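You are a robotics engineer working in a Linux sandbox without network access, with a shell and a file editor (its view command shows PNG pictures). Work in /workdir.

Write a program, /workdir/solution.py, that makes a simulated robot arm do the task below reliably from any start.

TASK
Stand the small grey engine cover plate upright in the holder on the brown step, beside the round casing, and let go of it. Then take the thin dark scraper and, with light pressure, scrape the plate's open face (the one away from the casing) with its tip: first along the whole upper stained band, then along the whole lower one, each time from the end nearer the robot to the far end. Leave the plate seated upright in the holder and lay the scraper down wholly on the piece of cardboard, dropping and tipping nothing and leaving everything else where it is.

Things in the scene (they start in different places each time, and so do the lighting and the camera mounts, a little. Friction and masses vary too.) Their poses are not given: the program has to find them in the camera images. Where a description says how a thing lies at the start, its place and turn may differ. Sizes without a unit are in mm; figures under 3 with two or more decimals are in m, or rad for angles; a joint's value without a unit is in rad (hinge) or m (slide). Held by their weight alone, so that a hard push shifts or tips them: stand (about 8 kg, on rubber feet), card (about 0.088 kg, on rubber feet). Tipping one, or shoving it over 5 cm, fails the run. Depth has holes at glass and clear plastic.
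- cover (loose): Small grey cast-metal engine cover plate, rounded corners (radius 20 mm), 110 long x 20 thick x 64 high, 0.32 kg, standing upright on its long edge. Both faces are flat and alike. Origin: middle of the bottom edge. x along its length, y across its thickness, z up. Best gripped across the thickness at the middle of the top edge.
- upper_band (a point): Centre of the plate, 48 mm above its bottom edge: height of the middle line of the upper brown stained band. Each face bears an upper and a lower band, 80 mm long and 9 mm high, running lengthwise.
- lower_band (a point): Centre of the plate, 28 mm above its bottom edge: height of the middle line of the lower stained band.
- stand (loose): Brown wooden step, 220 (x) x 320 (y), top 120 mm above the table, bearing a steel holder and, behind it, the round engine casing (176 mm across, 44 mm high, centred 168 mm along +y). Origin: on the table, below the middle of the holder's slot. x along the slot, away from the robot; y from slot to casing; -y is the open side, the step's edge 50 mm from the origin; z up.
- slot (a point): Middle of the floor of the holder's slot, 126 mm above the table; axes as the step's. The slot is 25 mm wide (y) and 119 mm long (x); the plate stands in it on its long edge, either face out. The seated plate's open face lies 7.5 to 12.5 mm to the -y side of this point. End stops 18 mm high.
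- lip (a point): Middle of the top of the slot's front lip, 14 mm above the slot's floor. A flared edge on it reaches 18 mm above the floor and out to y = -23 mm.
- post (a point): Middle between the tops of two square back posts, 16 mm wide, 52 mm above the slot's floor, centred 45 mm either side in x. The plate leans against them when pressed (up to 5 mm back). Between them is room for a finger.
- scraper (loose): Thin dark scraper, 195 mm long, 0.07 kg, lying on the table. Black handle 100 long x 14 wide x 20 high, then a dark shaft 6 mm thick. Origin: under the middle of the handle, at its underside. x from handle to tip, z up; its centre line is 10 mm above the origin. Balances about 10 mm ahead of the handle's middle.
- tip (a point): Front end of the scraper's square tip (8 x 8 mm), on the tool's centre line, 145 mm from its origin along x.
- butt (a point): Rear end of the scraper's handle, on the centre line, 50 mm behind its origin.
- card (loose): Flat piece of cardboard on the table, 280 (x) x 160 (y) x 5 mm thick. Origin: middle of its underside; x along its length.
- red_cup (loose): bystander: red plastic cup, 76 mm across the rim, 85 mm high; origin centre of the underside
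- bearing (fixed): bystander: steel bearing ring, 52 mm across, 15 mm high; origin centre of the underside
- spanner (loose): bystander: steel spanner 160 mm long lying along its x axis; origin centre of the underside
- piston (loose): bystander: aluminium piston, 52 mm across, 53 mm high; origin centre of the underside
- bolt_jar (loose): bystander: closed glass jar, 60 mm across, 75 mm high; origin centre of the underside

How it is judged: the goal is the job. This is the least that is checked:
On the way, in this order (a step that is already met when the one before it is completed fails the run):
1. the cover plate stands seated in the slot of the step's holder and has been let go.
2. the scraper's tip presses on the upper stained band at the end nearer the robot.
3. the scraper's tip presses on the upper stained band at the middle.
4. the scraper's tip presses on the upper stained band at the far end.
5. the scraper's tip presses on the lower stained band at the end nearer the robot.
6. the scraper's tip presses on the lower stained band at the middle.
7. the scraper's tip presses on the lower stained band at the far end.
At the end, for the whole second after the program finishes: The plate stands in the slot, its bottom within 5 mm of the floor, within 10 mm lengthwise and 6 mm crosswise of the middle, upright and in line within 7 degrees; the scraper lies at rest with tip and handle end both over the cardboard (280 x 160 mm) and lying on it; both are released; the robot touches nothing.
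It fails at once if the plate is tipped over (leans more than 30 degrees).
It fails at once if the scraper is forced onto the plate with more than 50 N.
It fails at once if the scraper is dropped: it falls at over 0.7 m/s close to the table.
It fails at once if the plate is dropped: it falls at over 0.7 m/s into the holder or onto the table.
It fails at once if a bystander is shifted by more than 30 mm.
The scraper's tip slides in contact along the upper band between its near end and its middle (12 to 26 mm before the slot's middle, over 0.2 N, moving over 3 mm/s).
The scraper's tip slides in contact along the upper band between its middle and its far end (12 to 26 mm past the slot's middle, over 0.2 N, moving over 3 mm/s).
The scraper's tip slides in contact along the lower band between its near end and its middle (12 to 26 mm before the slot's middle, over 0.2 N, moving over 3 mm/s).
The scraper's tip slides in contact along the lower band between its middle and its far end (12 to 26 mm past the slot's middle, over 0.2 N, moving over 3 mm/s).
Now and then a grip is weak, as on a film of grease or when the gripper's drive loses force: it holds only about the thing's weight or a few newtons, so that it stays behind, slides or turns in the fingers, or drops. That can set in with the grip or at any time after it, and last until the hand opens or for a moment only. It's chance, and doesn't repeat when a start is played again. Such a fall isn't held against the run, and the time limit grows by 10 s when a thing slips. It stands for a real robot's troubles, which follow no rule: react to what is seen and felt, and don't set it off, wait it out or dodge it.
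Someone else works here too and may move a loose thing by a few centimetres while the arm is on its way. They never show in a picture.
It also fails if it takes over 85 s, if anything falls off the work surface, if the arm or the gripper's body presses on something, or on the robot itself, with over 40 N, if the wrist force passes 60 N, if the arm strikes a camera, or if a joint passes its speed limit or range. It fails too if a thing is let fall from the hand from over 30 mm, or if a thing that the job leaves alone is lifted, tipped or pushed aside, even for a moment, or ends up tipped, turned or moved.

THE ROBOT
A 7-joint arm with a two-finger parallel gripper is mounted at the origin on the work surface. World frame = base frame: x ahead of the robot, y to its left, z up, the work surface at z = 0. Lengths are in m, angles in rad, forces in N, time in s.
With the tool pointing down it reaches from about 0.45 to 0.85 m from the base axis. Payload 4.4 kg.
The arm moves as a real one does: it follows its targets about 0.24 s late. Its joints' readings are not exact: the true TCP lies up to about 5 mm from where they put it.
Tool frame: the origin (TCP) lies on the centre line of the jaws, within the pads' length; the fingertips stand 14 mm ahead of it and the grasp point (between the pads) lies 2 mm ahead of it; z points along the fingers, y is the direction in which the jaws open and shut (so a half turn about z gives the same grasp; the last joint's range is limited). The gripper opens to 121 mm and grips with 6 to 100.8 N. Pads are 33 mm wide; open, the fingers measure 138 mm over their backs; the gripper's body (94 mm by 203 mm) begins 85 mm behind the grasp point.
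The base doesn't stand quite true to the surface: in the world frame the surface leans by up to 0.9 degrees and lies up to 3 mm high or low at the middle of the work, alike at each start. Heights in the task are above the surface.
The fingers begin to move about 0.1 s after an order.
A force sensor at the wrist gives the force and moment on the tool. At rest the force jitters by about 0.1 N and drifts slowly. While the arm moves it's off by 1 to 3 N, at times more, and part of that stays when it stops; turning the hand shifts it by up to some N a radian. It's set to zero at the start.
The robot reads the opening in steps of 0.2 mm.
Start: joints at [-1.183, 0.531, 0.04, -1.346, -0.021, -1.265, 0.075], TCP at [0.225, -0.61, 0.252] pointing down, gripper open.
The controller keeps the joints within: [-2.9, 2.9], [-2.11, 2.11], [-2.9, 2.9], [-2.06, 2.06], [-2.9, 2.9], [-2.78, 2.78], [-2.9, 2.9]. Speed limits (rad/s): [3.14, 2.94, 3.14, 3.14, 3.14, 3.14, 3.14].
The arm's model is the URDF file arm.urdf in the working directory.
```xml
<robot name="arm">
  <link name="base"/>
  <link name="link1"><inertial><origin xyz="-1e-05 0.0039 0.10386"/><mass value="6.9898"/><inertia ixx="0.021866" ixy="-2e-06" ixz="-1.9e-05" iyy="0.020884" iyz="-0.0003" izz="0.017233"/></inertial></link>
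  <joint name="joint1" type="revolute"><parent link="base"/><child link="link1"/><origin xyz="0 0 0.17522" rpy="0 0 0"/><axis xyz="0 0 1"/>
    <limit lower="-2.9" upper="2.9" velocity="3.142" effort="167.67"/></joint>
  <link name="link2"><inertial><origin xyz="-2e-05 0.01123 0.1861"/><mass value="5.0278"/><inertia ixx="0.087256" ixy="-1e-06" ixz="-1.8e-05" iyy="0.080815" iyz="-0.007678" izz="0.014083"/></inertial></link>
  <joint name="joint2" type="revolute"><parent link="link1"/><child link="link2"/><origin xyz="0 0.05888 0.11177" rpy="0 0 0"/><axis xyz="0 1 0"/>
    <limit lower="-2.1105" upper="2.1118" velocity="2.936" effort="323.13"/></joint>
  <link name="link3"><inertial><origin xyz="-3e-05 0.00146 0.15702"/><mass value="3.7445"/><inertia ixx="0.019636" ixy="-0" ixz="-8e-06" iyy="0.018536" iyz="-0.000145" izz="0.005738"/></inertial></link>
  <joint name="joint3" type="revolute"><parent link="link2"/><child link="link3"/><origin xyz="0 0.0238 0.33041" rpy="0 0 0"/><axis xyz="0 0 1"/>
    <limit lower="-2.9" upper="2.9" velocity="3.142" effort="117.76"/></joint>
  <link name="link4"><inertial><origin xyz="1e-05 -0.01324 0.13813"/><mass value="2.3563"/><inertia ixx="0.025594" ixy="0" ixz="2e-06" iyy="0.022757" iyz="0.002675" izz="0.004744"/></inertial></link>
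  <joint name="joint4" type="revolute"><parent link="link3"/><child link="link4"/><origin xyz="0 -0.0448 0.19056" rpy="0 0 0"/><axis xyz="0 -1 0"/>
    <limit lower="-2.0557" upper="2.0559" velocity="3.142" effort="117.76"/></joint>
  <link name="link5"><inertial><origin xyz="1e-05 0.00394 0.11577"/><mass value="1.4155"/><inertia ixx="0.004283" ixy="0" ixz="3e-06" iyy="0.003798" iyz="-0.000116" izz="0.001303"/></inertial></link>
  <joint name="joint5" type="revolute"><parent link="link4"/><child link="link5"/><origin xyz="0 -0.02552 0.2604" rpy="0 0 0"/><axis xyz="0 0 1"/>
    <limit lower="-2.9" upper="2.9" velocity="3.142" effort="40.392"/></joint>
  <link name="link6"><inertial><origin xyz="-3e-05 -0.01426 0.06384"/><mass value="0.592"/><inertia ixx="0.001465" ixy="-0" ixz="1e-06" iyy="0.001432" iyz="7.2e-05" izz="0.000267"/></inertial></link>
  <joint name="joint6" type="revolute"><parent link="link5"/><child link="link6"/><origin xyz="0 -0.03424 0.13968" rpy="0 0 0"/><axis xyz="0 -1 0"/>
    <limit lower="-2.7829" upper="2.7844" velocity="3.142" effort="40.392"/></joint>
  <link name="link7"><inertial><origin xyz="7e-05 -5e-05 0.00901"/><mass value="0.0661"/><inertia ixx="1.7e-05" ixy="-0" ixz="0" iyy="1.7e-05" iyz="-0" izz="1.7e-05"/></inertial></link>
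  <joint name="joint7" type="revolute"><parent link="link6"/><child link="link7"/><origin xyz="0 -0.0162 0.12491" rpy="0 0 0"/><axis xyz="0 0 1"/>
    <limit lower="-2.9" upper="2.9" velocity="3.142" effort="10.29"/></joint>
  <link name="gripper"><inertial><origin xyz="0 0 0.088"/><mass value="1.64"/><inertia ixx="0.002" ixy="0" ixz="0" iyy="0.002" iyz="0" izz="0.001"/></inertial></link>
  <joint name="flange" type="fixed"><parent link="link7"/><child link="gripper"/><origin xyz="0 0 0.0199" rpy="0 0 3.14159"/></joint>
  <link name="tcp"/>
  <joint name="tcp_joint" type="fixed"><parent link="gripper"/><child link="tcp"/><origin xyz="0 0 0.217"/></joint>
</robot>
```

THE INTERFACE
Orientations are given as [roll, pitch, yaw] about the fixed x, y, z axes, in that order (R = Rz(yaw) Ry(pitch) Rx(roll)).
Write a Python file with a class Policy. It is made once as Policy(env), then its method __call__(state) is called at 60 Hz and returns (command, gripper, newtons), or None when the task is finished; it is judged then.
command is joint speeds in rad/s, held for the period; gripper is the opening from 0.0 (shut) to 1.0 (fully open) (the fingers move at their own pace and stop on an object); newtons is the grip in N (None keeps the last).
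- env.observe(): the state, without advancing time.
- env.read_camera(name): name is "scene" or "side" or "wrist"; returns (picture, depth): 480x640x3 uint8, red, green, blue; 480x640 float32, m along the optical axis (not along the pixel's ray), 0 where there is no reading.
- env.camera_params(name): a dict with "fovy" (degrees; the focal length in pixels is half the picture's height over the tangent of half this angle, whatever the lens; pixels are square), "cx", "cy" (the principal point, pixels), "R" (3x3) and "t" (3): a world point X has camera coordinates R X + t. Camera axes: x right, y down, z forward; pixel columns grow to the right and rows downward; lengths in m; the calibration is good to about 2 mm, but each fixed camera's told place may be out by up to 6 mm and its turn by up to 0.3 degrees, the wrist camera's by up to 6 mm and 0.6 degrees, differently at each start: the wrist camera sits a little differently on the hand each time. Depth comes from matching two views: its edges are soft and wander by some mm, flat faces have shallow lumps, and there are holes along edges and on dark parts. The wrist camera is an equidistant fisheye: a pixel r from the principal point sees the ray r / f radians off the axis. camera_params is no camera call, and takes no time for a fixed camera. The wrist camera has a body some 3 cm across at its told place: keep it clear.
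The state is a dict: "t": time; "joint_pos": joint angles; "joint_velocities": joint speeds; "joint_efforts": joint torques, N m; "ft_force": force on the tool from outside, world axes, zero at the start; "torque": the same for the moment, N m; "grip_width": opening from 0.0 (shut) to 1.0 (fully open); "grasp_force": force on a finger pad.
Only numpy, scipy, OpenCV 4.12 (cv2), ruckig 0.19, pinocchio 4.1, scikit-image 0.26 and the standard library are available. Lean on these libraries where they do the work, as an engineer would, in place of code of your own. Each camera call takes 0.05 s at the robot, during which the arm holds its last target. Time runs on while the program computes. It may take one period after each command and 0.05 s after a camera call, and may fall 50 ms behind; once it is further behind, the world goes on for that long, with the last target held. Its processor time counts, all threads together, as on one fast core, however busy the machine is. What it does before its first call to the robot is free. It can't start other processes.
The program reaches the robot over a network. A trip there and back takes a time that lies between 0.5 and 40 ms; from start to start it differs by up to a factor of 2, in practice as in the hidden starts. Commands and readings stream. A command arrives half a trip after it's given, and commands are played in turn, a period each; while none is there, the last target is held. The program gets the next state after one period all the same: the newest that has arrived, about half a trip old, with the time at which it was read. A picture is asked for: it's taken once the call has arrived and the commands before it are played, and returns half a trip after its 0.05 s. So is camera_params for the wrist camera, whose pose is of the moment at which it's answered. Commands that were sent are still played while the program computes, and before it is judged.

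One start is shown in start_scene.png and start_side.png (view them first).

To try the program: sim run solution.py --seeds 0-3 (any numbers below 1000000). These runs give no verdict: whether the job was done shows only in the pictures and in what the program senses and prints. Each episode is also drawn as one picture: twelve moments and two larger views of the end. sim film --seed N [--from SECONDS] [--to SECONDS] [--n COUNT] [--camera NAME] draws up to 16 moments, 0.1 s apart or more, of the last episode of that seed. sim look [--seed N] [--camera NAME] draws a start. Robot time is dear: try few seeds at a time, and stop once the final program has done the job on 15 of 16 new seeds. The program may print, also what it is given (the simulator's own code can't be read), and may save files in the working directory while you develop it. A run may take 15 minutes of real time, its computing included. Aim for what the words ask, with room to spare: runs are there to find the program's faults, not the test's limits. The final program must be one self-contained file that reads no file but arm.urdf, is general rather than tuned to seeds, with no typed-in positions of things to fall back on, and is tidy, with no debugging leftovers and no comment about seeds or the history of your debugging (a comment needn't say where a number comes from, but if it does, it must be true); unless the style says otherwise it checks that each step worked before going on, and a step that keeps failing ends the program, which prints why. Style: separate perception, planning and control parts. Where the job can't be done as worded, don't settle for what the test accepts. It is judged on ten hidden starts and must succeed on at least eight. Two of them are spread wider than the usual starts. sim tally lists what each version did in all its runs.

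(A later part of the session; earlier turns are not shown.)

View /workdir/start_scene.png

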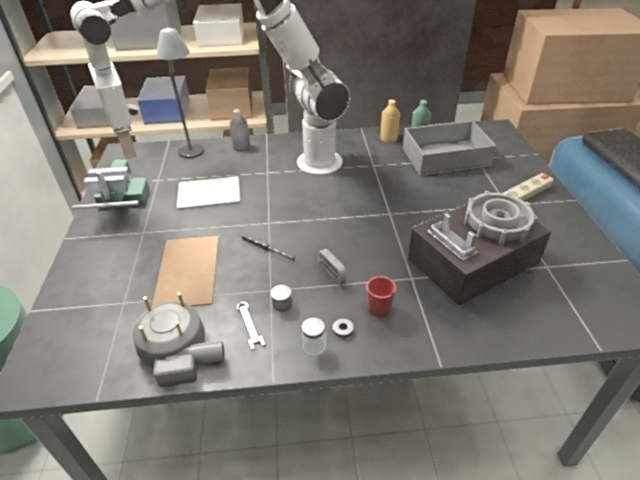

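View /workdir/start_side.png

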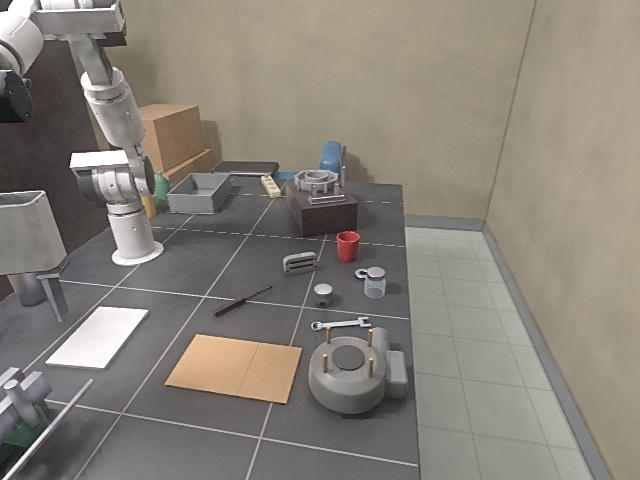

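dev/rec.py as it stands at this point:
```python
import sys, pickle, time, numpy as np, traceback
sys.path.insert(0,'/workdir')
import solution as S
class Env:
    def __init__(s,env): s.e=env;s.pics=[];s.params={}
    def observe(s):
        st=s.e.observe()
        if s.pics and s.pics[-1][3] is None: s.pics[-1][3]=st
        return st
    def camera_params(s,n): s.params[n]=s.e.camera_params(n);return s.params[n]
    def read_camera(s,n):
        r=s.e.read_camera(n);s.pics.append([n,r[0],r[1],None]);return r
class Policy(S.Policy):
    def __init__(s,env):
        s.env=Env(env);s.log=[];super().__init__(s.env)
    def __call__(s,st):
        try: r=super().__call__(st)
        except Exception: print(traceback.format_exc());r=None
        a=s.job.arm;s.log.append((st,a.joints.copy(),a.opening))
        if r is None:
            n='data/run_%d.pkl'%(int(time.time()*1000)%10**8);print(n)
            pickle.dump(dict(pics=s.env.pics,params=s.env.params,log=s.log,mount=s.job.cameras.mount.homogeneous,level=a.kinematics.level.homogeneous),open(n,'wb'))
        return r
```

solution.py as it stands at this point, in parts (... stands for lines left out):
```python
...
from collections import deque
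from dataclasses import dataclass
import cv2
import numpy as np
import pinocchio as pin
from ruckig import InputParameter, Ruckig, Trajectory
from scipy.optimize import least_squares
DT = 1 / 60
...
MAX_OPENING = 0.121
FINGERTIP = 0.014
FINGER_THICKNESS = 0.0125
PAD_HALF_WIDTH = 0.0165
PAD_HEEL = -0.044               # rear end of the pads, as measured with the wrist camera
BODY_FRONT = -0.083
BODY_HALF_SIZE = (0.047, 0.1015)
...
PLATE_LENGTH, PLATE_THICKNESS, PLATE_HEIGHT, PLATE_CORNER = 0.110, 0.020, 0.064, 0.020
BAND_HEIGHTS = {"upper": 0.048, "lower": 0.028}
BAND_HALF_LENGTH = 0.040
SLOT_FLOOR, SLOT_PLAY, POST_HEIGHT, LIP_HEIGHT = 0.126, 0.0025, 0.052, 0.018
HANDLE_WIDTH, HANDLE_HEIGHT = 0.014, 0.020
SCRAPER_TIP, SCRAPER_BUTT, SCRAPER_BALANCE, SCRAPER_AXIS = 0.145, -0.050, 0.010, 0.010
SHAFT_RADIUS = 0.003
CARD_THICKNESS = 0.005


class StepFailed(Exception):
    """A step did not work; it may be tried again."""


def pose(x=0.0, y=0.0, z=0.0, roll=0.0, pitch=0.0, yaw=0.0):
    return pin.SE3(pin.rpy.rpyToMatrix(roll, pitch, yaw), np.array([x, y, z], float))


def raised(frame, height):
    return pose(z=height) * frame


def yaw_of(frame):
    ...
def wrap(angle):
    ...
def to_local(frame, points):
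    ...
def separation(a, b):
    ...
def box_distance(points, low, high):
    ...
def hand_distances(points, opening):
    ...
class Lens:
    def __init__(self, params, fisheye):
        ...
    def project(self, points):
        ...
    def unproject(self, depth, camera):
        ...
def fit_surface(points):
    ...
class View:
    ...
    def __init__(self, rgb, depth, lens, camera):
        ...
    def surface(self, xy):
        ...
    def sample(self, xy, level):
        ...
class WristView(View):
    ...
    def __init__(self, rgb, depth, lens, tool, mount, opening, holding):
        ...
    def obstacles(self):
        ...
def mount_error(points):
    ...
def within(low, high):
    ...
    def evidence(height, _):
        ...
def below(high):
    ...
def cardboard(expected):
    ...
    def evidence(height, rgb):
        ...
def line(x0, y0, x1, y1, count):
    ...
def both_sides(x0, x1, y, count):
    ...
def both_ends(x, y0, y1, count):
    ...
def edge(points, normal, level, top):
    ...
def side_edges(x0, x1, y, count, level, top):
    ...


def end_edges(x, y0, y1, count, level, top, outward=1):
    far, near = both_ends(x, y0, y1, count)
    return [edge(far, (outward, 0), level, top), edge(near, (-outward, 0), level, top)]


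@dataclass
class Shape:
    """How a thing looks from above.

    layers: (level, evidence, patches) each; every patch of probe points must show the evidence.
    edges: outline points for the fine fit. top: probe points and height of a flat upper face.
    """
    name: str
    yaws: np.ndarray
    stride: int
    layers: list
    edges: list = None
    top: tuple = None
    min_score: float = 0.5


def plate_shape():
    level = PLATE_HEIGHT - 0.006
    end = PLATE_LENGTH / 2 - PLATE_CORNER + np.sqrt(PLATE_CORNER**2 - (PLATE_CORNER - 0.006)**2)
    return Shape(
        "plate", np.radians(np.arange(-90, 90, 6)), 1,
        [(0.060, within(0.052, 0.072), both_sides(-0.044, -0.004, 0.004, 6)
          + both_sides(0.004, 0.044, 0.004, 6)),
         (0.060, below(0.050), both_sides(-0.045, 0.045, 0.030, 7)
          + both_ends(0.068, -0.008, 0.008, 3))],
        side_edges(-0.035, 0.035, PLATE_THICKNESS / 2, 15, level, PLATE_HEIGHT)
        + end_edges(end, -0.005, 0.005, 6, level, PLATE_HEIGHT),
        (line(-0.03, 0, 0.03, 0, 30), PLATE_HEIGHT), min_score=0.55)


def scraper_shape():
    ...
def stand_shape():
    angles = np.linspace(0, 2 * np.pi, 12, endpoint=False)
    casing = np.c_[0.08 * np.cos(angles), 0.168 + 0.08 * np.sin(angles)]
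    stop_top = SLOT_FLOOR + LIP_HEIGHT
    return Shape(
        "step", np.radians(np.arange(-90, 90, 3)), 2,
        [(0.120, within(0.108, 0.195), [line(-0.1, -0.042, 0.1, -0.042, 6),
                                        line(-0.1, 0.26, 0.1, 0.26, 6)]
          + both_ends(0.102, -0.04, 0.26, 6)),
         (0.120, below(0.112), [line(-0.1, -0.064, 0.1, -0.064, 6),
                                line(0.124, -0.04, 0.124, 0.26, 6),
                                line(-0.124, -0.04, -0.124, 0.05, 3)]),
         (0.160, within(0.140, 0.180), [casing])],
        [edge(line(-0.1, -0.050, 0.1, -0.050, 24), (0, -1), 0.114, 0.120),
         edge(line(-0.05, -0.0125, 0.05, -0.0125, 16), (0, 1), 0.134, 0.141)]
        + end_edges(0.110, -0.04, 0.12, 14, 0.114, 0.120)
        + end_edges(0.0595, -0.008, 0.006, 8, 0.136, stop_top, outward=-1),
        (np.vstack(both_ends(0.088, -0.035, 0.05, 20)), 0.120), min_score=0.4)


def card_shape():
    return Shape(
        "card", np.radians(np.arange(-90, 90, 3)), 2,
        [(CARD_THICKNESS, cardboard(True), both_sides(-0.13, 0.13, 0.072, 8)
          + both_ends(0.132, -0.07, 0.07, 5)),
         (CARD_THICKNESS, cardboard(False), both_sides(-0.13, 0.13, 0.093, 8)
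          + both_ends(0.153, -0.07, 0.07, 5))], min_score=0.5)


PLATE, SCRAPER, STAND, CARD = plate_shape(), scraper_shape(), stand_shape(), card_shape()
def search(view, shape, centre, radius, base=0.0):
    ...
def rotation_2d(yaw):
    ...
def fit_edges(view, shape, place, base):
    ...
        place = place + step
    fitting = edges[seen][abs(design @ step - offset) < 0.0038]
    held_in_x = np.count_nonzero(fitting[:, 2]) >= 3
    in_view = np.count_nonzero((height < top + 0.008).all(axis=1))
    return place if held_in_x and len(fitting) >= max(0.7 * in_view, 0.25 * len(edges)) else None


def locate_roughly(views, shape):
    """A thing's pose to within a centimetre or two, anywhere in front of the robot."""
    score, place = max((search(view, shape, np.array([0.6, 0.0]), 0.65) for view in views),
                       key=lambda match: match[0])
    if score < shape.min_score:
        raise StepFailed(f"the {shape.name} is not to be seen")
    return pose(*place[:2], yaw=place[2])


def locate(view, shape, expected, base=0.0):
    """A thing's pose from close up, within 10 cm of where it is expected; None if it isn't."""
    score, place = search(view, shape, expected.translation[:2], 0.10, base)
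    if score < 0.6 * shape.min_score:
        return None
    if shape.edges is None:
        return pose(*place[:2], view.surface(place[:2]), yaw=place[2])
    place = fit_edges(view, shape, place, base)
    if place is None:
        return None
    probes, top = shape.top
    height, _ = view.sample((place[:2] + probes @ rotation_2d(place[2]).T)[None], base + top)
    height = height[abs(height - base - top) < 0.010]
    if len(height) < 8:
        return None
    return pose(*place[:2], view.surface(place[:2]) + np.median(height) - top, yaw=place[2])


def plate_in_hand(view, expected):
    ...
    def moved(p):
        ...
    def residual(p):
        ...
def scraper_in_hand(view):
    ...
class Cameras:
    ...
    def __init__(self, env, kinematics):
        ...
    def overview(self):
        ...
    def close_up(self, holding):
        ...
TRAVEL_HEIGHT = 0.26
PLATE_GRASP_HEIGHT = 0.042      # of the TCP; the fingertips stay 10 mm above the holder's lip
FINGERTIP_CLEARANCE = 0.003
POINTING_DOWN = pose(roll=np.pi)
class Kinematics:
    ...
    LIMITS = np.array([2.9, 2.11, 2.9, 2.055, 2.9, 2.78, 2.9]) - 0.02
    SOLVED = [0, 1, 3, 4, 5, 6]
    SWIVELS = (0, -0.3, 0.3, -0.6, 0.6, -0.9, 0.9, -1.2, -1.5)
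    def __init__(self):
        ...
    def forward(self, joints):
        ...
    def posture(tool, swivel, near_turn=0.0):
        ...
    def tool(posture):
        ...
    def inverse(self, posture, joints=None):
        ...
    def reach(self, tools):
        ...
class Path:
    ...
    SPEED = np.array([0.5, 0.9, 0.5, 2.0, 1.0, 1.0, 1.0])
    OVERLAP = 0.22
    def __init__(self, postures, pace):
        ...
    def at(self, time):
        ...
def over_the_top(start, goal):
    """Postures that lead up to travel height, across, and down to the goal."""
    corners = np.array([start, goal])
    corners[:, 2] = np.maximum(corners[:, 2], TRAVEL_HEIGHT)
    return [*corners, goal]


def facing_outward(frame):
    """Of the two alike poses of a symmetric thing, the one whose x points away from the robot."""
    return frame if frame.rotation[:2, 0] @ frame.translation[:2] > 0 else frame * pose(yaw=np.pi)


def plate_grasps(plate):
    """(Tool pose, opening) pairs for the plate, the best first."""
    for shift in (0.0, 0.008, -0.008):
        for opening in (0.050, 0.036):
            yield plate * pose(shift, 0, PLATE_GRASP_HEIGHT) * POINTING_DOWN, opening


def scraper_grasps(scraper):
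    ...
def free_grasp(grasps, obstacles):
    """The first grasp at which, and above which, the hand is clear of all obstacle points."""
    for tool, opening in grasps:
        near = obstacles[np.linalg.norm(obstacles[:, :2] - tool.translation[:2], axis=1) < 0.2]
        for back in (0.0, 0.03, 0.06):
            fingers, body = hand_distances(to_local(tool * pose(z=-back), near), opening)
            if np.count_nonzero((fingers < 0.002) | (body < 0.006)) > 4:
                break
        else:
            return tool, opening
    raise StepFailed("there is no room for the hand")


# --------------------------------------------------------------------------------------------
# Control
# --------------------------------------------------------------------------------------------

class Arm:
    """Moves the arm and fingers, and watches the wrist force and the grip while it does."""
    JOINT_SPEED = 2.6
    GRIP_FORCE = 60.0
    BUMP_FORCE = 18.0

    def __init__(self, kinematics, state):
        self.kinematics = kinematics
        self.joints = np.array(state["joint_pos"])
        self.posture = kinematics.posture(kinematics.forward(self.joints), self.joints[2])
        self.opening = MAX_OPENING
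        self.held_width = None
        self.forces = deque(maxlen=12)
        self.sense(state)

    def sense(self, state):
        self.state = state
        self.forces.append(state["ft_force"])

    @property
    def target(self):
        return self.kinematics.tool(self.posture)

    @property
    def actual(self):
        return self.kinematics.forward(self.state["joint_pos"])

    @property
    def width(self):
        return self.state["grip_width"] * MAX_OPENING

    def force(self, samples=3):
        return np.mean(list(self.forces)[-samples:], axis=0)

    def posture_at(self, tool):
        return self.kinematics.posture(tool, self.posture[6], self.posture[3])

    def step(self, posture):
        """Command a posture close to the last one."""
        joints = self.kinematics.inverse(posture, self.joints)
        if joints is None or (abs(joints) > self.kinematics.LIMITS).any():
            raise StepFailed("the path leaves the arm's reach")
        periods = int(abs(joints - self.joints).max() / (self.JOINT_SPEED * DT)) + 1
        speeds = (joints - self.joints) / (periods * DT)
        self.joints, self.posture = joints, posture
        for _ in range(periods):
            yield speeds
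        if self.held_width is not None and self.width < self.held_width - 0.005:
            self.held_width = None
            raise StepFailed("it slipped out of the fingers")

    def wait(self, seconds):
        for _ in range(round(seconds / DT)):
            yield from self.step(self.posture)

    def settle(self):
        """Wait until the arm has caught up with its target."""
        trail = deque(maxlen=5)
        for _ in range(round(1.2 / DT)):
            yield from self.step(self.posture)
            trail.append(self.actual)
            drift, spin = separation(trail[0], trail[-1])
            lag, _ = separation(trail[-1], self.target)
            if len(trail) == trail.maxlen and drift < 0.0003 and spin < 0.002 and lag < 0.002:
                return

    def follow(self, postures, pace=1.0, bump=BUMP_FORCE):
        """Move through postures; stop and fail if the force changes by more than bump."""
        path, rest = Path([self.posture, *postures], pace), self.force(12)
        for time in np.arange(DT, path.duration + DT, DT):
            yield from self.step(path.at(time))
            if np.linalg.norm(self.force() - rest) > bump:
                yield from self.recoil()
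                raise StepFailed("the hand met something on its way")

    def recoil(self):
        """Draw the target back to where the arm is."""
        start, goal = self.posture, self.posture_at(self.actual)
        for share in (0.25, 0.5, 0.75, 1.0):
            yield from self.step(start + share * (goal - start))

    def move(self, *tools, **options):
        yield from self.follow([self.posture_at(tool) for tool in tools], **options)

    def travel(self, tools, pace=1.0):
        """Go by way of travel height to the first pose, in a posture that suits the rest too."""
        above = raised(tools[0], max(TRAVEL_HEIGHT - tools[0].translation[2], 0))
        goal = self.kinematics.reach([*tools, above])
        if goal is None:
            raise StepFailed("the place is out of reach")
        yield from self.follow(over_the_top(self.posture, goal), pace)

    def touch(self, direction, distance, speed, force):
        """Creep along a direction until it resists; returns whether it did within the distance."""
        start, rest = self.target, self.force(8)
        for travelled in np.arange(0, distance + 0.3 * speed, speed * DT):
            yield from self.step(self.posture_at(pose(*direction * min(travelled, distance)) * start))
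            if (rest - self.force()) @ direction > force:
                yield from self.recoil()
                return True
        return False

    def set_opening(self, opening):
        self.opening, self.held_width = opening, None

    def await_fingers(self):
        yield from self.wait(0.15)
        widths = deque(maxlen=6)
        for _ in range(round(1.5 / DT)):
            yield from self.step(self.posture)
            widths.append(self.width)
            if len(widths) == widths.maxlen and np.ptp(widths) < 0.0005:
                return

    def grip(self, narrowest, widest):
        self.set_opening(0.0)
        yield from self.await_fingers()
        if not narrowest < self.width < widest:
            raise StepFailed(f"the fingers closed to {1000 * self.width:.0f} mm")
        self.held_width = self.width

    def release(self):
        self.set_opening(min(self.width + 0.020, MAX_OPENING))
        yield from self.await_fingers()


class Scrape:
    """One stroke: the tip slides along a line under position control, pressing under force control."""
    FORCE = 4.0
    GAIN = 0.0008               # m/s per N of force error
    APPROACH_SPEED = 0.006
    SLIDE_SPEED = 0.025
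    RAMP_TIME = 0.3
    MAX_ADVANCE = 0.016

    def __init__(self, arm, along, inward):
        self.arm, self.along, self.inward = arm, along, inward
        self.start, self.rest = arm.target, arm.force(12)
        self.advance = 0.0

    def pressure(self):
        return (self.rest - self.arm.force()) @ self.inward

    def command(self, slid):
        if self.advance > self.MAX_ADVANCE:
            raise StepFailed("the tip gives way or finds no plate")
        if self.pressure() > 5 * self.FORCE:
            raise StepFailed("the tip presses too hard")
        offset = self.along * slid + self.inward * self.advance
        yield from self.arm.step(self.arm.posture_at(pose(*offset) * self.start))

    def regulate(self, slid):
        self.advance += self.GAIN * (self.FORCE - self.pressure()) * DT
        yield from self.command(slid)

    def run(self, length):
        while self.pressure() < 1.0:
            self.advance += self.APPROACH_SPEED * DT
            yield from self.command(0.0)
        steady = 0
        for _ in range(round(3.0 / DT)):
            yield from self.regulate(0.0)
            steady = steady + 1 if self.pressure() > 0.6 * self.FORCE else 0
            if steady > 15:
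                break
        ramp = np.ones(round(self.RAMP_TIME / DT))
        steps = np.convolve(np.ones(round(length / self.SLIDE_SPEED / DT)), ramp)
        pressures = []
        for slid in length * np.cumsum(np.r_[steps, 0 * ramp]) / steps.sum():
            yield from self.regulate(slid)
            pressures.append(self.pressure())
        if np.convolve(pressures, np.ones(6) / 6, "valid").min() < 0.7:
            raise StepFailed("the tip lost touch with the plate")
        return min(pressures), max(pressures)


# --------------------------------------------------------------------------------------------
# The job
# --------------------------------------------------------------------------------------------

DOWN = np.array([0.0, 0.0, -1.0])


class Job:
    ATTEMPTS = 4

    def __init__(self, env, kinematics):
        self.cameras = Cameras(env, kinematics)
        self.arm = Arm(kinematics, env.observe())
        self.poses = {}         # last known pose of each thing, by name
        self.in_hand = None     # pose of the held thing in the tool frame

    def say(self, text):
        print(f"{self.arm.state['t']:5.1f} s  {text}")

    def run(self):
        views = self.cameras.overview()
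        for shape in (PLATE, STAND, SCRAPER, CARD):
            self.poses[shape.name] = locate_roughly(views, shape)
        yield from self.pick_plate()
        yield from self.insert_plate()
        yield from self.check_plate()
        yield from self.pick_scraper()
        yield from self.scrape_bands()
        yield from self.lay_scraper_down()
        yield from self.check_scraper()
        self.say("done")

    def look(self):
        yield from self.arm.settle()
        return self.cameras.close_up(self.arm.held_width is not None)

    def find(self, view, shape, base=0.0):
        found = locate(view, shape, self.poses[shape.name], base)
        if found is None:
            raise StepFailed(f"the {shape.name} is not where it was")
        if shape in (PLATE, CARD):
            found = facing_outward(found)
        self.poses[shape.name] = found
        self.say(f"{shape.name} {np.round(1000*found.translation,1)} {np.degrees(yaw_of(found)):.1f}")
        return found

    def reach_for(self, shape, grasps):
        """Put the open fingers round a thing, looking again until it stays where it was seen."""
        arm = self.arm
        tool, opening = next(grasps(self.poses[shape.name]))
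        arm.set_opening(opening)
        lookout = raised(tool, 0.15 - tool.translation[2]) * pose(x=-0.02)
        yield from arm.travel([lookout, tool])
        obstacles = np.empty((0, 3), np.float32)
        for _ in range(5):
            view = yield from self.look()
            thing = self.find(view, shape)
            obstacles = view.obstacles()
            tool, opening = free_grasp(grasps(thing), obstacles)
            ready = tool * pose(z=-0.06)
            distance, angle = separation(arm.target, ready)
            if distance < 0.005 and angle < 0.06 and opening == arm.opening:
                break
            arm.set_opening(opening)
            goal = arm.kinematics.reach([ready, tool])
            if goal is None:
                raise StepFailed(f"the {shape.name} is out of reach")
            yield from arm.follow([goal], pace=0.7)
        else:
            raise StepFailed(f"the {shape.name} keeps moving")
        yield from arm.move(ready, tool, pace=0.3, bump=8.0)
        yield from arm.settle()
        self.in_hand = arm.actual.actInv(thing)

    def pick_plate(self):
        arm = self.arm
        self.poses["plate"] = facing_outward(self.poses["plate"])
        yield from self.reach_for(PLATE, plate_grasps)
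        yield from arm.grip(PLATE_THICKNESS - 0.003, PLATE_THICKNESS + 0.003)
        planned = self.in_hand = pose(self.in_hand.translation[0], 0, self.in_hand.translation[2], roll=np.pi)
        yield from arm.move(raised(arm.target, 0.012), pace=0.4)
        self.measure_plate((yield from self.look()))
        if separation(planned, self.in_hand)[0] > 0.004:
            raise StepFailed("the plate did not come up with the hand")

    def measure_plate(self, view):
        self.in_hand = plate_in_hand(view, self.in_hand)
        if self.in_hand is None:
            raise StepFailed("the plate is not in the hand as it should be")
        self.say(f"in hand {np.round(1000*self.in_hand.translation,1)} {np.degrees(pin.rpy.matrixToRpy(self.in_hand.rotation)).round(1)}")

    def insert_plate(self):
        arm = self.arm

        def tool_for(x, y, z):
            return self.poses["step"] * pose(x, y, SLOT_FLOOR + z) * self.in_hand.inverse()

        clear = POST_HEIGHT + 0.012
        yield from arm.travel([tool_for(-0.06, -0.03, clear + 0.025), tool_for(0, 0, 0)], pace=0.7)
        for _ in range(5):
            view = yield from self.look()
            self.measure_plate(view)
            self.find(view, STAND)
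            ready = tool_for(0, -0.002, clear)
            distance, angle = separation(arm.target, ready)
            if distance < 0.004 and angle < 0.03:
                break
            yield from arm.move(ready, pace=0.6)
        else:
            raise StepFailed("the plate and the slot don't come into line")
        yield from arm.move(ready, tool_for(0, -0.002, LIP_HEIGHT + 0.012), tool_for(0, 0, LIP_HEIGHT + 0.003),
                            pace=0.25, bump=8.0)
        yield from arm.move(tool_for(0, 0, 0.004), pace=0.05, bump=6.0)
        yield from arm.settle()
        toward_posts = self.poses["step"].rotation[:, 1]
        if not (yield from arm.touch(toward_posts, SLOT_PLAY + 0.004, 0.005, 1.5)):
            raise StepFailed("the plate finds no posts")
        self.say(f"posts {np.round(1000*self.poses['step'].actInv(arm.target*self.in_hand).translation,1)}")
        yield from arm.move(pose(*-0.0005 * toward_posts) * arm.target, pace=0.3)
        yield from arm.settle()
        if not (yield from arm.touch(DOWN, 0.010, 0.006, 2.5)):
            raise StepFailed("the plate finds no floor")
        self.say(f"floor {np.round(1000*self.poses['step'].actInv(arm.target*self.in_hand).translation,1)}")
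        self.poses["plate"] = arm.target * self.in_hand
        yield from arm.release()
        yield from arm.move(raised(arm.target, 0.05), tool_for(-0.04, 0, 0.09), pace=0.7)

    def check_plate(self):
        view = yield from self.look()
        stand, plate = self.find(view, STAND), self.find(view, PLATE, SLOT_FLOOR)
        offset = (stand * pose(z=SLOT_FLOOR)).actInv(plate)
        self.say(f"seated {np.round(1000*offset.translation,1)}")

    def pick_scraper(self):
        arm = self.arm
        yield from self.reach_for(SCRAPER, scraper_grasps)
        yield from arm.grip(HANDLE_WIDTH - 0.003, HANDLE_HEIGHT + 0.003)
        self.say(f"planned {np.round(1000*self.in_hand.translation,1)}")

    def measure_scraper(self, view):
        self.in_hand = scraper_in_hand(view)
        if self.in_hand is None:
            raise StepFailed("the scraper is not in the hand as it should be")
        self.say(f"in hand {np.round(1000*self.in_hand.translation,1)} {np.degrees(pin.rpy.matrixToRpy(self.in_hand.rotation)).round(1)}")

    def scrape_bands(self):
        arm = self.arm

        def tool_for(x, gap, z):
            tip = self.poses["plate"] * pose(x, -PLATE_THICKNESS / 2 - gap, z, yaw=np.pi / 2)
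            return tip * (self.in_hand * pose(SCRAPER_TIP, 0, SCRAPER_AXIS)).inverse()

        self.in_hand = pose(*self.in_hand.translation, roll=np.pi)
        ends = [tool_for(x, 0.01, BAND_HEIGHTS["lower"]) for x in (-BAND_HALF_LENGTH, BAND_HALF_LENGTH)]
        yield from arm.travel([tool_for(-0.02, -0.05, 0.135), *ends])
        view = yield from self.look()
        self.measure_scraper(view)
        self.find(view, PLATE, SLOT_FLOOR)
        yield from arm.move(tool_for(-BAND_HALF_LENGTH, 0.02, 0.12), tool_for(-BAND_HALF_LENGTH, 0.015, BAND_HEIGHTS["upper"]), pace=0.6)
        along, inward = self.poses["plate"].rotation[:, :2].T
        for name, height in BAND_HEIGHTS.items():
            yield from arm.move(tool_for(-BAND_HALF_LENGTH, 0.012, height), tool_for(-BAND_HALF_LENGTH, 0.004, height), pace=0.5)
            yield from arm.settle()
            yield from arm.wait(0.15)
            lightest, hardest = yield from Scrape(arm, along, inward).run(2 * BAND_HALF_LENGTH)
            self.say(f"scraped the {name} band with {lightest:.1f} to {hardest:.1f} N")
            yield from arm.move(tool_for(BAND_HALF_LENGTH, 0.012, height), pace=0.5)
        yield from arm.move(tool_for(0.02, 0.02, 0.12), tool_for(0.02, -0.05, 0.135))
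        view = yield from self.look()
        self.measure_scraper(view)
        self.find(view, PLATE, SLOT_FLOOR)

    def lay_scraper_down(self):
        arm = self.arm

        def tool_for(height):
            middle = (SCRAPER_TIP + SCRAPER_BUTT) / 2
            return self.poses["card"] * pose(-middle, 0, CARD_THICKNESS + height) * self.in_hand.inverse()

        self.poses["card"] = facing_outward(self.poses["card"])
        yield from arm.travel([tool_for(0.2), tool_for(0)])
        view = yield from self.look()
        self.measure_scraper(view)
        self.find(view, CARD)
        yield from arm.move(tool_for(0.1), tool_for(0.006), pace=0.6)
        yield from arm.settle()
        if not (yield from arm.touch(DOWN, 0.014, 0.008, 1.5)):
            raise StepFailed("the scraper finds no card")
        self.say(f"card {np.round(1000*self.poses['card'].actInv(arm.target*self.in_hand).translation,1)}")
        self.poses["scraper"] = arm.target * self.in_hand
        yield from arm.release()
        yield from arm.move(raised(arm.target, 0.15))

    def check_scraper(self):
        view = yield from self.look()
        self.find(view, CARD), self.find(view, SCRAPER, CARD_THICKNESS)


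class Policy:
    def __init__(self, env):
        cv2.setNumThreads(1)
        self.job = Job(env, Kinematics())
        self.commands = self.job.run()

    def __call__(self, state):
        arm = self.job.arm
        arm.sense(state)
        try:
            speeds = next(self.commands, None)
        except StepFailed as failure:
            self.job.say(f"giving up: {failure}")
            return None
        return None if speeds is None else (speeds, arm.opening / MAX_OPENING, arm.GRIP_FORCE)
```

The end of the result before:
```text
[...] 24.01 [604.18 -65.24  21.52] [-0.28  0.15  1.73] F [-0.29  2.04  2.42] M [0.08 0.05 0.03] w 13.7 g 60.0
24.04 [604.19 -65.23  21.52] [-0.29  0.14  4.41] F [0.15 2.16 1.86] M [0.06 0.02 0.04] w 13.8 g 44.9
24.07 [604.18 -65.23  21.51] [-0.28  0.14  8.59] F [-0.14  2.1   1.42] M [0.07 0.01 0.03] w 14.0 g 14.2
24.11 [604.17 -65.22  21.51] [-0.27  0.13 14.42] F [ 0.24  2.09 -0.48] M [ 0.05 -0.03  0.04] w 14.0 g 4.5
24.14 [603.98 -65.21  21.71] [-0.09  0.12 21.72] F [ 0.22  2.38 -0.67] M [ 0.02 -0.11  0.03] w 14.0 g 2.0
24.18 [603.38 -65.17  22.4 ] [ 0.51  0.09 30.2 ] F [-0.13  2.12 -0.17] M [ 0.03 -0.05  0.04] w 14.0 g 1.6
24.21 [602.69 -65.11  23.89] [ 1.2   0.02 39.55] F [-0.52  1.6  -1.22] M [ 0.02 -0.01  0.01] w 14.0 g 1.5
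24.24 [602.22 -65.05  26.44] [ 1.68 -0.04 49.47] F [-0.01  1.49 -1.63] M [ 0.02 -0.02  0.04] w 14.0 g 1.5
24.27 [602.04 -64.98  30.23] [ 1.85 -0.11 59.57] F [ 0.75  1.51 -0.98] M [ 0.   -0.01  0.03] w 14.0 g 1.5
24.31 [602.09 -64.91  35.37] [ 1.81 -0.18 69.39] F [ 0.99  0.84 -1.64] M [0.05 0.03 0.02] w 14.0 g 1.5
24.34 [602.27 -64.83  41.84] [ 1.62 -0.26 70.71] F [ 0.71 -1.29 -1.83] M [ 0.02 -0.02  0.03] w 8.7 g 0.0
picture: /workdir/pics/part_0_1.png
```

```bash
cd /workdir; python3 - <<'E'
s=open('solution.py').read()
s=s.replace('''    """A step did not work; it may be tried again."""
''','''    """A step did not work; it may be tried again."""


class Slipped(StepFailed):
    """The held thing has moved in the fingers, and needs a fresh grip."""
''')
s=s.replace('''    """Postures that lead up to travel height, across, and down to the goal."""
''','''    """Postures that lead up to travel height, across, and down to a goal that isn't right here."""
    if (abs(goal - start) < [0.03, 0.05, np.inf, 0.3, 0.3, 0.3, np.inf]).all():
        return [np.r_[goal[:2], max(start[2], goal[2]), goal[3:]], goal]
''')
s=s.replace("for back in (0.0, 0.03, 0.06):","for back in (0.0, 0.03, 0.06, 0.09):")
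a=s.index('class Arm:')
s=s[:a]+'''class Arm:
    """Moves the arm and fingers, and watches the wrist force and the grip while it does."""
    JOINT_SPEED = 2.6
    GRIP_FORCE = 45.0
    BUMP_FORCE = 18.0
    BRAKE_TIME = 0.25

    def __init__(self, kinematics, state):
        self.kinematics = kinematics
        self.joints = np.array(state["joint_pos"])
        self.posture = kinematics.posture(kinematics.forward(self.joints), self.joints[2])
        self.opening = MAX_OPENING
        self.held_width = None
        self.forces = deque(maxlen=12)
        self.sense(state)

    def sense(self, state):
        self.state = state
        self.forces.append(state["ft_force"])

    @property
    def target(self):
        return self.kinematics.tool(self.posture)

    @property
    def actual(self):
        return self.kinematics.forward(self.state["joint_pos"])

    @property
    def width(self):
        return self.state["grip_width"] * MAX_OPENING

    @property
    def holding(self):
        return self.held_width is not None and self.width > 0.5 * self.held_width

    @property
    def grip_is_firm(self):
        return self.holding and self.state["grasp_force"] > 0.4 * self.GRIP_FORCE

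    def force(self, samples=3):
        return np.mean(list(self.forces)[-samples:], axis=0)

    def posture_at(self, tool):
        return self.kinematics.posture(tool, self.posture[6], self.posture[3])

    def step(self, posture):
        """Command a posture close to the last one."""
        joints = self.kinematics.inverse(posture, self.joints)
        if joints is None or (abs(joints) > self.kinematics.LIMITS).any():
            raise StepFailed("the path leaves the arm's reach")
        periods = int(abs(joints - self.joints).max() / (self.JOINT_SPEED * DT)) + 1
        speeds = (joints - self.joints) / (periods * DT)
        self.joints, self.posture = joints, posture
        for _ in range(periods):
            yield speeds

    def wait(self, seconds):
        for _ in range(round(seconds / DT)):
            yield from self.step(self.posture)

    def settle(self):
        """Wait until the arm has caught up with its target."""
        trail = deque(maxlen=5)
        for _ in range(round(1.2 / DT)):
            yield from self.step(self.posture)
            trail.append(self.actual)
            drift, spin = separation(trail[0], trail[-1])
            lag, _ = separation(trail[-1], self.target)
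            if len(trail) == trail.maxlen and drift < 0.0003 and spin < 0.002 and lag < 0.002:
                return

    def follow(self, postures, pace=1.0, bump=BUMP_FORCE, firm=False):
        """Move through postures. Stops and fails if the force changes by more than bump, or if
        the grip is to stay firm and doesn't."""
        path, rest = Path([self.posture, *postures], pace), self.force(12)
        time, rate = 0.0, 1.0
        while time < path.duration and rate > 0:
            if rate < 1 or (firm and not self.grip_is_firm):
                rate -= DT / self.BRAKE_TIME
            time += max(rate, 0) * DT
            yield from self.step(path.at(time))
            if np.linalg.norm(self.force() - rest) > bump:
                yield from self.recoil()
                raise StepFailed("the hand met something on its way")
        if rate < 1:
            raise StepFailed("the grip gave way")

    def recoil(self):
        """Draw the target back to where the arm is."""
        start, goal = self.posture, self.posture_at(self.actual)
        for share in (0.5, 1.0):
            yield from self.step(start + share * (goal - start))

    def move(self, *tools, **options):
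        yield from self.follow([self.posture_at(tool) for tool in tools], **options)

    def rise_to(self, height):
        yield from self.move(raised(self.target, max(height - self.posture[2], 0)))

    def travel(self, tools, **options):
        """Go by way of travel height to the first pose, in a posture that suits the rest too."""
        above = raised(tools[0], max(TRAVEL_HEIGHT - tools[0].translation[2], 0))
        goal = self.kinematics.reach([*tools, above])
        if goal is None:
            raise StepFailed("the place is out of reach")
        yield from self.follow(over_the_top(self.posture, goal), **options)

    def touch(self, direction, distance, speed, force):
        """Creep along a direction until it resists; returns whether it did within the distance."""
        start, rest = self.target, self.force(8)
        for travelled in np.arange(0, distance + 0.3 * speed, speed * DT):
            shift = pose(*direction * min(travelled, distance))
            yield from self.step(self.posture_at(shift * start))
            if (rest - self.force()) @ direction > force:
                yield from self.recoil()
                return True
        return False

    def set_opening(self, opening):
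        self.opening, self.held_width = opening, None

    def await_fingers(self):
        yield from self.wait(0.15)
        widths = deque(maxlen=6)
        for _ in range(round(1.5 / DT)):
            yield from self.step(self.posture)
            widths.append(self.width)
            if len(widths) == widths.maxlen and np.ptp(widths) < 0.0005:
                return

    def grip(self, narrowest, widest):
        self.set_opening(0.0)
        yield from self.await_fingers()
        if not narrowest < self.width < widest:
            raise StepFailed(f"the fingers closed to {1000 * self.width:.0f} mm")
        self.held_width = self.width

    def release(self):
        self.set_opening(min(self.width + 0.016, MAX_OPENING))
        yield from self.await_fingers()


class Stroke:
    """One scrape: the tip slides under position control and presses under force control."""
    FORCE = 4.0
    GAIN = 0.0003               # m/s per N of force error
    APPROACH_SPEED = 0.005
    SLIDE_SPEED = 0.025
    RAMP_TIME = 0.3
    MAX_ADVANCE = 0.014

    def __init__(self, arm, along, inward):
        self.arm, self.along, self.inward = arm, along, inward
        self.start, self.rest = arm.target, arm.force(12)
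        self.advance = 0.0

    def pressure(self):
        return (self.rest - self.arm.force()) @ self.inward

    def command(self, slid):
        if not self.arm.grip_is_firm:
            raise StepFailed("the grip gave way")
        if self.advance > self.MAX_ADVANCE:
            raise StepFailed("the tip gives way or finds no plate")
        if np.linalg.norm(self.rest - self.arm.force()) > 5 * self.FORCE:
            raise StepFailed("the tip is caught")
        offset = self.along * slid + self.inward * self.advance
        yield from self.arm.step(self.arm.posture_at(pose(*offset) * self.start))

    def regulate(self, slid):
        self.advance += self.GAIN * (self.FORCE - self.pressure()) * DT
        yield from self.command(slid)

    def press(self):
        while self.pressure() < 1.5:
            self.advance += self.APPROACH_SPEED * DT
            yield from self.command(0.0)
        steady = 0
        for _ in range(round(3.0 / DT)):
            yield from self.regulate(0.0)
            steady = steady + 1 if self.pressure() > 0.6 * self.FORCE else 0
            if steady > 15:
                return
        raise StepFailed("the tip builds up no pressure")

    def run(self, length):
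        """Returns the least and the greatest pressure along the way."""
        yield from self.press()
        ramp = np.ones(round(self.RAMP_TIME / DT))
        steps = np.convolve(np.ones(round(length / self.SLIDE_SPEED / DT)), ramp)
        pressures = []
        for slid in length * np.cumsum(np.r_[steps, 0 * ramp]) / steps.sum():
            yield from self.regulate(slid)
            pressures.append(self.pressure())
        pressures = np.convolve(pressures, np.ones(4) / 4, "valid")
        if pressures.min() < 0.7:
            raise StepFailed("the tip lost touch with the plate")
        return pressures.min(), pressures.max()


# --------------------------------------------------------------------------------------------
# The job
# --------------------------------------------------------------------------------------------

DOWN = np.array([0.0, 0.0, -1.0])
LOOKOUT_HEIGHT = 0.17


class Job:
    ATTEMPTS = 4

    def __init__(self, env, kinematics):
        self.cameras = Cameras(env, kinematics)
        self.arm = Arm(kinematics, env.observe())
        self.poses = {}         # last known pose of each thing
        self.in_hand = None     # pose of the held thing in the tool frame
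        self.pick_up = None     # tool pose at which it was taken

    def say(self, text):
        print(f"{self.arm.state['t']:5.1f} s  {text}")

    def run(self):
        views = self.cameras.overview()
        for shape in (PLATE, STAND, SCRAPER, CARD):
            self.poses[shape] = locate_roughly(views, shape)
        yield from self.persist(self.seat_plate)
        yield from self.persist(self.scrape_plate)
        yield from self.persist(self.stow_scraper)
        self.say("done")

    def persist(self, stage):
        for attempt in range(self.ATTEMPTS):
            try:
                return (yield from stage(attempt > 0))
            except StepFailed as failure:
                self.say(f"{stage.__name__}: {failure}")
                yield from self.recover(isinstance(failure, Slipped))
        raise StepFailed(f"{stage.__name__} failed {self.ATTEMPTS} times")

    def recover(self, slipped):
        """Put back a thing that is badly held, and take an empty hand clear."""
        arm = self.arm
        if arm.holding and (slipped or not arm.grip_is_firm):
            yield from self.put_back()
        if not arm.holding:
            yield from arm.release()
            yield from arm.move(arm.target * pose(z=-0.05), pace=0.6)
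            yield from arm.rise_to(LOOKOUT_HEIGHT)

    def put_back(self):
        """Gently return the held thing to where it was taken from."""
        arm = self.arm
        if separation(arm.target, self.pick_up)[0] > 0.04:
            yield from arm.travel([self.pick_up * pose(z=-0.04), self.pick_up], pace=0.6)
        way = self.pick_up.translation - arm.target.translation
        distance = np.linalg.norm(way)
        if arm.holding and distance > 0.001:
            yield from arm.settle()
            yield from arm.touch(way / distance, distance, 0.02, 6.0)
        if arm.holding:
            yield from arm.release()

    # Looking

    def look(self):
        yield from self.arm.settle()
        return self.cameras.close_up(self.arm.holding)

    def find(self, view, shape, base=0.0):
        found = locate(view, shape, self.poses[shape], base)
        if found is None:
            raise StepFailed(f"the {shape.name} is not where it was")
        self.poses[shape] = found
        self.say(f"{shape.name} {np.round(1000*found.translation,1)} {np.degrees(yaw_of(found)):.1f}")  # DEBUG
        return found

    def find_again(self, shape):
        """Look for a thing below the hand, and failing that all over the table."""
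        found = locate((yield from self.look()), shape, self.poses[shape])
        if found is None:
            yield from self.arm.rise_to(TRAVEL_HEIGHT + 0.08)
            found = locate_roughly([(yield from self.look()), *self.cameras.overview()], shape)
        self.poses[shape] = found

    def update_in_hand(self, shape, seen, distance, angle):
        """Take over a new in-hand pose; it has slipped if that differs by more than allowed."""
        if seen is None:
            raise Slipped(f"the {shape.name} is not in the hand as it should be")
        self.say(f"in hand {np.round(1000*seen.translation,1)} {np.degrees(pin.rpy.matrixToRpy(seen.rotation)).round(1)}")  # DEBUG
        moved, turned = separation(self.in_hand, seen)
        self.in_hand = seen
        if moved > distance or turned > angle:
            raise Slipped(f"the {shape.name} has moved {1000 * moved:.0f} mm and turned "
                          f"{np.degrees(turned):.0f} degrees in the fingers")

    # Taking things

    def pick(self, shape, grasps, widths):
        """Grip a thing, after looking again and again until it stays where it was seen."""
        arm = self.arm
        tool, opening = next(grasps(self.poses[shape]))
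        arm.set_opening(opening)
        lookout = raised(tool, LOOKOUT_HEIGHT - tool.translation[2]) * pose(x=-0.02)
        yield from arm.travel([lookout, tool])
        for _ in range(5):
            view = yield from self.look()
            thing = self.find(view, shape)
            tool, opening = free_grasp(grasps(thing), view.obstacles())
            ready = tool * pose(z=-0.06)
            distance, angle = separation(arm.target, ready)
            if distance < 0.005 and angle < 0.06 and opening == arm.opening:
                break
            arm.set_opening(opening)
            goal = arm.kinematics.reach([ready, tool])
            if goal is None:
                raise StepFailed(f"the {shape.name} is out of reach")
            yield from arm.follow([goal], pace=0.7)
        else:
            raise StepFailed(f"the {shape.name} keeps moving")
        yield from arm.move(ready, tool, pace=0.3, bump=8.0)
        yield from arm.settle()
        yield from arm.grip(*widths)
        self.pick_up = arm.target
        x, _, z = arm.actual.actInv(thing).translation
        self.in_hand = pose(x, 0, z, roll=np.pi)

    # The plate

    def seat_plate(self, again):
        arm = self.arm
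        if again and not arm.holding:
            if (yield from self.plate_fell_into_slot()):
                return
            yield from self.find_again(PLATE)
        if not arm.holding:
            yield from self.pick(PLATE, plate_grasps,
                                 (PLATE_THICKNESS - 0.003, PLATE_THICKNESS + 0.003))
            yield from arm.move(raised(arm.target, 0.012), pace=0.4, firm=True)
            view = yield from self.look()
            self.update_in_hand(PLATE, plate_in_hand(view, self.in_hand), 0.004, 0.05)
        yield from self.insert_plate()
        self.check_seated((yield from self.look()))

    def plate_fell_into_slot(self):
        slot = raised(self.poses[STAND], SLOT_FLOOR)
        if separation(self.arm.target, slot)[0] > 0.2:
            return False
        yield from self.arm.travel([slot * pose(-0.04, 0, 0.135) * POINTING_DOWN])
        try:
            self.check_seated((yield from self.look()))
        except StepFailed:
            return False
        return True

    def insert_plate(self):
        arm = self.arm

        def tool_for(x, y, z):
            return self.poses[STAND] * pose(x, y, SLOT_FLOOR + z) * self.in_hand.inverse()

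        clear = POST_HEIGHT + 0.012
        yield from arm.travel([tool_for(-0.06, -0.03, clear + 0.025), tool_for(0, 0, 0)],
                              pace=0.7, firm=True)
        for _ in range(5):
            view = yield from self.look()
            self.update_in_hand(PLATE, plate_in_hand(view, self.in_hand), 0.025, 0.3)
            self.find(view, STAND)
            ready = tool_for(0, -0.002, clear)
            distance, angle = separation(arm.target, ready)
            if distance < 0.005 and angle < 0.04:
                break
            yield from arm.move(ready, pace=0.6)
        else:
            raise Slipped("the plate and the slot don't come into line")

        yield from arm.move(ready, tool_for(0, -0.002, LIP_HEIGHT + 0.012),
                            tool_for(0, -0.0005, LIP_HEIGHT + 0.003), pace=0.2, bump=8.0)
        yield from arm.move(tool_for(0, -0.0005, 0.004), pace=0.05, bump=6.0)
        yield from arm.settle()
        toward_posts = self.poses[STAND].rotation[:, 1]
        if not (yield from arm.touch(toward_posts, SLOT_PLAY + 0.004, 0.005, 1.5)):
            raise StepFailed("the plate finds no posts")
        self.say(f"posts {np.round(1000*self.poses[STAND].actInv(arm.target*self.in_hand).translation,1)}")  # DEBUG
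        yield from arm.touch(DOWN, 0.008, 0.006, 3.0)
        self.say(f"floor {np.round(1000*self.poses[STAND].actInv(arm.target*self.in_hand).translation,1)}")  # DEBUG
        yield from arm.release()
        yield from arm.move(raised(arm.target, 0.05), tool_for(-0.04, 0, 0.09), pace=0.7)

    def check_seated(self, view):
        slot = raised(self.find(view, STAND), SLOT_FLOOR)
        self.poses[PLATE] = slot
        offset = slot.actInv(self.find(view, PLATE, SLOT_FLOOR))
        self.say(f"seated {np.round(1000*offset.translation,1)}")  # DEBUG
        if (abs(offset.translation) > [0.008, 0.005, 0.003]).any() or abs(yaw_of(offset)) > 0.08:
            raise StepFailed("the plate is not seated")

    # The scraper

    def take_scraper(self, again):
        if self.arm.holding:
            return
        if again:
            yield from self.find_again(SCRAPER)
        yield from self.pick(SCRAPER, scraper_grasps, (HANDLE_WIDTH - 0.003, HANDLE_HEIGHT + 0.003))
        yield from self.arm.move(self.arm.target * pose(z=-0.03), pace=0.5, firm=True)

    def scrape_plate(self, again):
        arm = self.arm

        def tool_for(x, gap, z):
            tip = self.poses[PLATE] * pose(x, -PLATE_THICKNESS / 2 - gap, z, yaw=np.pi / 2)
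            return tip * (self.in_hand * pose(SCRAPER_TIP, 0, SCRAPER_AXIS)).inverse()

        yield from self.take_scraper(again)
        near, far = -BAND_HALF_LENGTH, BAND_HALF_LENGTH
        ends = [tool_for(x, 0.01, BAND_HEIGHTS["lower"]) for x in (near, far)]
        yield from arm.travel([tool_for(-0.02, -0.05, 0.135), *ends], firm=True)
        view = yield from self.look()
        self.update_in_hand(SCRAPER, scraper_in_hand(view), 0.010, 0.12)
        self.find(view, PLATE, SLOT_FLOOR)
        along, inward = self.poses[PLATE].rotation[:, :2].T

        yield from arm.move(tool_for(near, 0.02, 0.12), tool_for(near, 0.015, BAND_HEIGHTS["upper"]),
                            pace=0.6, firm=True)
        for name, height in BAND_HEIGHTS.items():
            yield from arm.move(tool_for(near, 0.012, height), tool_for(near, 0.004, height), pace=0.5)
            yield from arm.settle()
            yield from arm.wait(0.15)
            try:
                least, most = yield from Stroke(arm, along, inward).run(far - near)
            except StepFailed:
                yield from arm.move(pose(*-0.025 * inward) * arm.target, pace=0.5, bump=40.0)
                raise
            self.say(f"scraped the {name} band with {least:.1f} to {most:.1f} N")
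            yield from arm.move(tool_for(far, 0.012, height), pace=0.5)

        yield from arm.move(tool_for(far, 0.02, 0.12), tool_for(0.02, -0.05, 0.135))
        view = yield from self.look()
        self.update_in_hand(SCRAPER, scraper_in_hand(view), 0.003, 0.025)
        self.check_seated(view)

    def stow_scraper(self, again):
        arm = self.arm

        def tool_for(height):
            middle = (SCRAPER_TIP + SCRAPER_BUTT) / 2
            return self.poses[CARD] * pose(-middle, 0, CARD_THICKNESS + height) * self.in_hand.inverse()

        yield from self.take_scraper(again)
        yield from arm.travel([tool_for(0.2), tool_for(0)], firm=arm.grip_is_firm)
        view = yield from self.look()
        self.update_in_hand(SCRAPER, scraper_in_hand(view), 0.020, 0.25)
        self.find(view, CARD)
        yield from arm.move(tool_for(0.1), tool_for(0.006), pace=0.6)
        yield from arm.settle()
        yield from arm.touch(DOWN, 0.009, 0.008, 1.5)
        self.say(f"card {np.round(1000*self.poses[CARD].actInv(arm.target*self.in_hand).translation,1)}")  # DEBUG
        self.poses[SCRAPER] = arm.target * self.in_hand
        yield from arm.release()
        yield from arm.rise_to(LOOKOUT_HEIGHT)

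        view = yield from self.look()
        on_card = self.find(view, CARD).actInv(self.find(view, SCRAPER, CARD_THICKNESS))
        for end in (SCRAPER_TIP, SCRAPER_BUTT):
            if (abs((on_card * pose(end)).translation[:2]) > CARD_HALF_SIZE - 0.01).any():
                raise StepFailed("the scraper is not wholly on the card")


class Policy:
    def __init__(self, env):
        cv2.setNumThreads(1)
        self.job = Job(env, Kinematics())
        self.commands = self.job.run()

    def __call__(self, state):
        arm = self.job.arm
        arm.sense(state)
        try:
            speeds = next(self.commands, None)
        except StepFailed as failure:
            self.job.say(f"giving up: {failure}")
            return None
        return None if speeds is None else (speeds, arm.opening / MAX_OPENING, arm.GRIP_FORCE)
'''
s=s.replace("CARD_THICKNESS = 0.005","CARD_THICKNESS, CARD_HALF_SIZE = 0.005, np.array([0.140, 0.080])")
s=s.replace("@dataclass\n","@dataclass(eq=False)\n")
s=s.replace('''    """(Tool pose, opening) pairs for the plate, the best first."""
''','''    """(Tool pose, opening) pairs for the plate, the best first."""
    plate = facing_outward(plate)
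''')
s=s.replace('''        x, _, z = arm.actual.actInv(thing).translation
''','''        x, _, z = arm.actual.actInv(thing).translation
''')
s=s.replace('''        + end_edges(0.110''','''        + end_edges(0.110''')
s=s.replace('''    return pose(*place[:2], yaw=place[2])
''','''    return pose(*place[:2], yaw=place[2])
''')
s=s.replace('''    if score < 0.6 * shape.min_score:
        return None
''','''    if score < 0.6 * shape.min_score:
        return None
    if shape.symmetric and np.cos(place[2] - yaw_of(expected)) < 0:
        place[2] += np.pi
''')
s=s.replace("    min_score: float = 0.5\n","    min_score: float = 0.5\n    symmetric: bool = False\n")
s=s.replace("PLATE_HEIGHT), min_score=0.55)","PLATE_HEIGHT), min_score=0.55, symmetric=True)").replace("0.07, 5))], min_score=0.5)","0.07, 5))], symmetric=True)")
s=s.replace('''    return pose(*place[:2], yaw=place[2])
''','''    found = pose(*place[:2], yaw=place[2])
    return facing_outward(found) if shape.symmetric else found
''')
s=s.replace('''    plate = facing_outward(plate)
''','')
a=s.index('def facing_outward');b=s.index('def plate_grasps');fo=s[a:b];s=s[:a]+s[b:]
s=s.replace('def locate_roughly',fo+'def locate_roughly')
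open('solution.py','w').write(s)
E
sim run dev/rec.py --seeds 1
```

```text
seed 1: ran (52.28 s, 1.33 s of it while the program computed)
  peaks (forces smoothed over 0.04 s; joint_speed as a share of its limit): {'wrist_N': 16.44, 'joint_speed': 0.55}
  printed:
      4.3 s  plate [479.7 -37.3   3.7] -81.8
      5.5 s  plate [480.2 -37.4   3.7] -80.7
      8.2 s  in hand [-2.  -0.  42.4] [180.   -0.2   0. ]
     11.3 s  in hand [-2.  -0.  42.4] [180.   -0.3   0. ]
     11.3 s  step [630.  218.4   3.9] 26.7
     12.5 s  in hand [-2.  -0.  42.5] [180.   -0.2   0. ]
     12.5 s  step [629.8 218.2   4.3] 27.3
     15.8 s  posts [1.000e-01 4.000e-01 1.304e+02]
     17.0 s  floor [  0.5   0.4 125.8]
     18.9 s  step [630.3 217.4   4.3] 27.2
     18.9 s  plate [629.6 219.2 130. ] 27.0
     18.9 s  seated [ 0.2  1.9 -0.3]
     21.1 s  scraper [598.  -73.1   3.9] 59.0
     22.4 s  scraper [598.6 -73.5   3.9] 59.2
     26.2 s  scrape_plate: the grip gave way
     27.2 s  in hand [-11.3  -0.7  21.2] [ 1.8e+02 -9.0e-01  1.0e-01]
     27.2 s  plate [628.9 218.4 129.6] 27.4
     34.5 s  scraped the upper band with 4.3 to 5.9 N
     41.6 s  scraped the lower band with 4.2 to 5.9 N
     43.6 s  in hand [-11.   -0.6  22.3] [180.   -0.3   0. ]
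     43.6 s  step [629.9 217.1   4.1] 26.9
     43.6 s  plate [629.5 219.1 130.2] 26.7
     43.6 s  seated [0.5 2.  0.1]
     45.9 s  in hand [-11.7  -0.4  21.8] [ 1.8e+02 -5.0e-01 -1.0e-01]
     45.9 s  card [ 432.  -304.     3.6] 0.0
     49.0 s  card [-47.4  -0.1   5.3]
     50.8 s  card [ 432.  -304.     3.8] 0.0
     50.8 s  scraper [ 385.6 -304.1    9.4] 0.4
     50.8 s  done
    data/run_16615248.pkl
seed 1 drawn, picture: /workdir/pics/film_19_1.png
1 run
```

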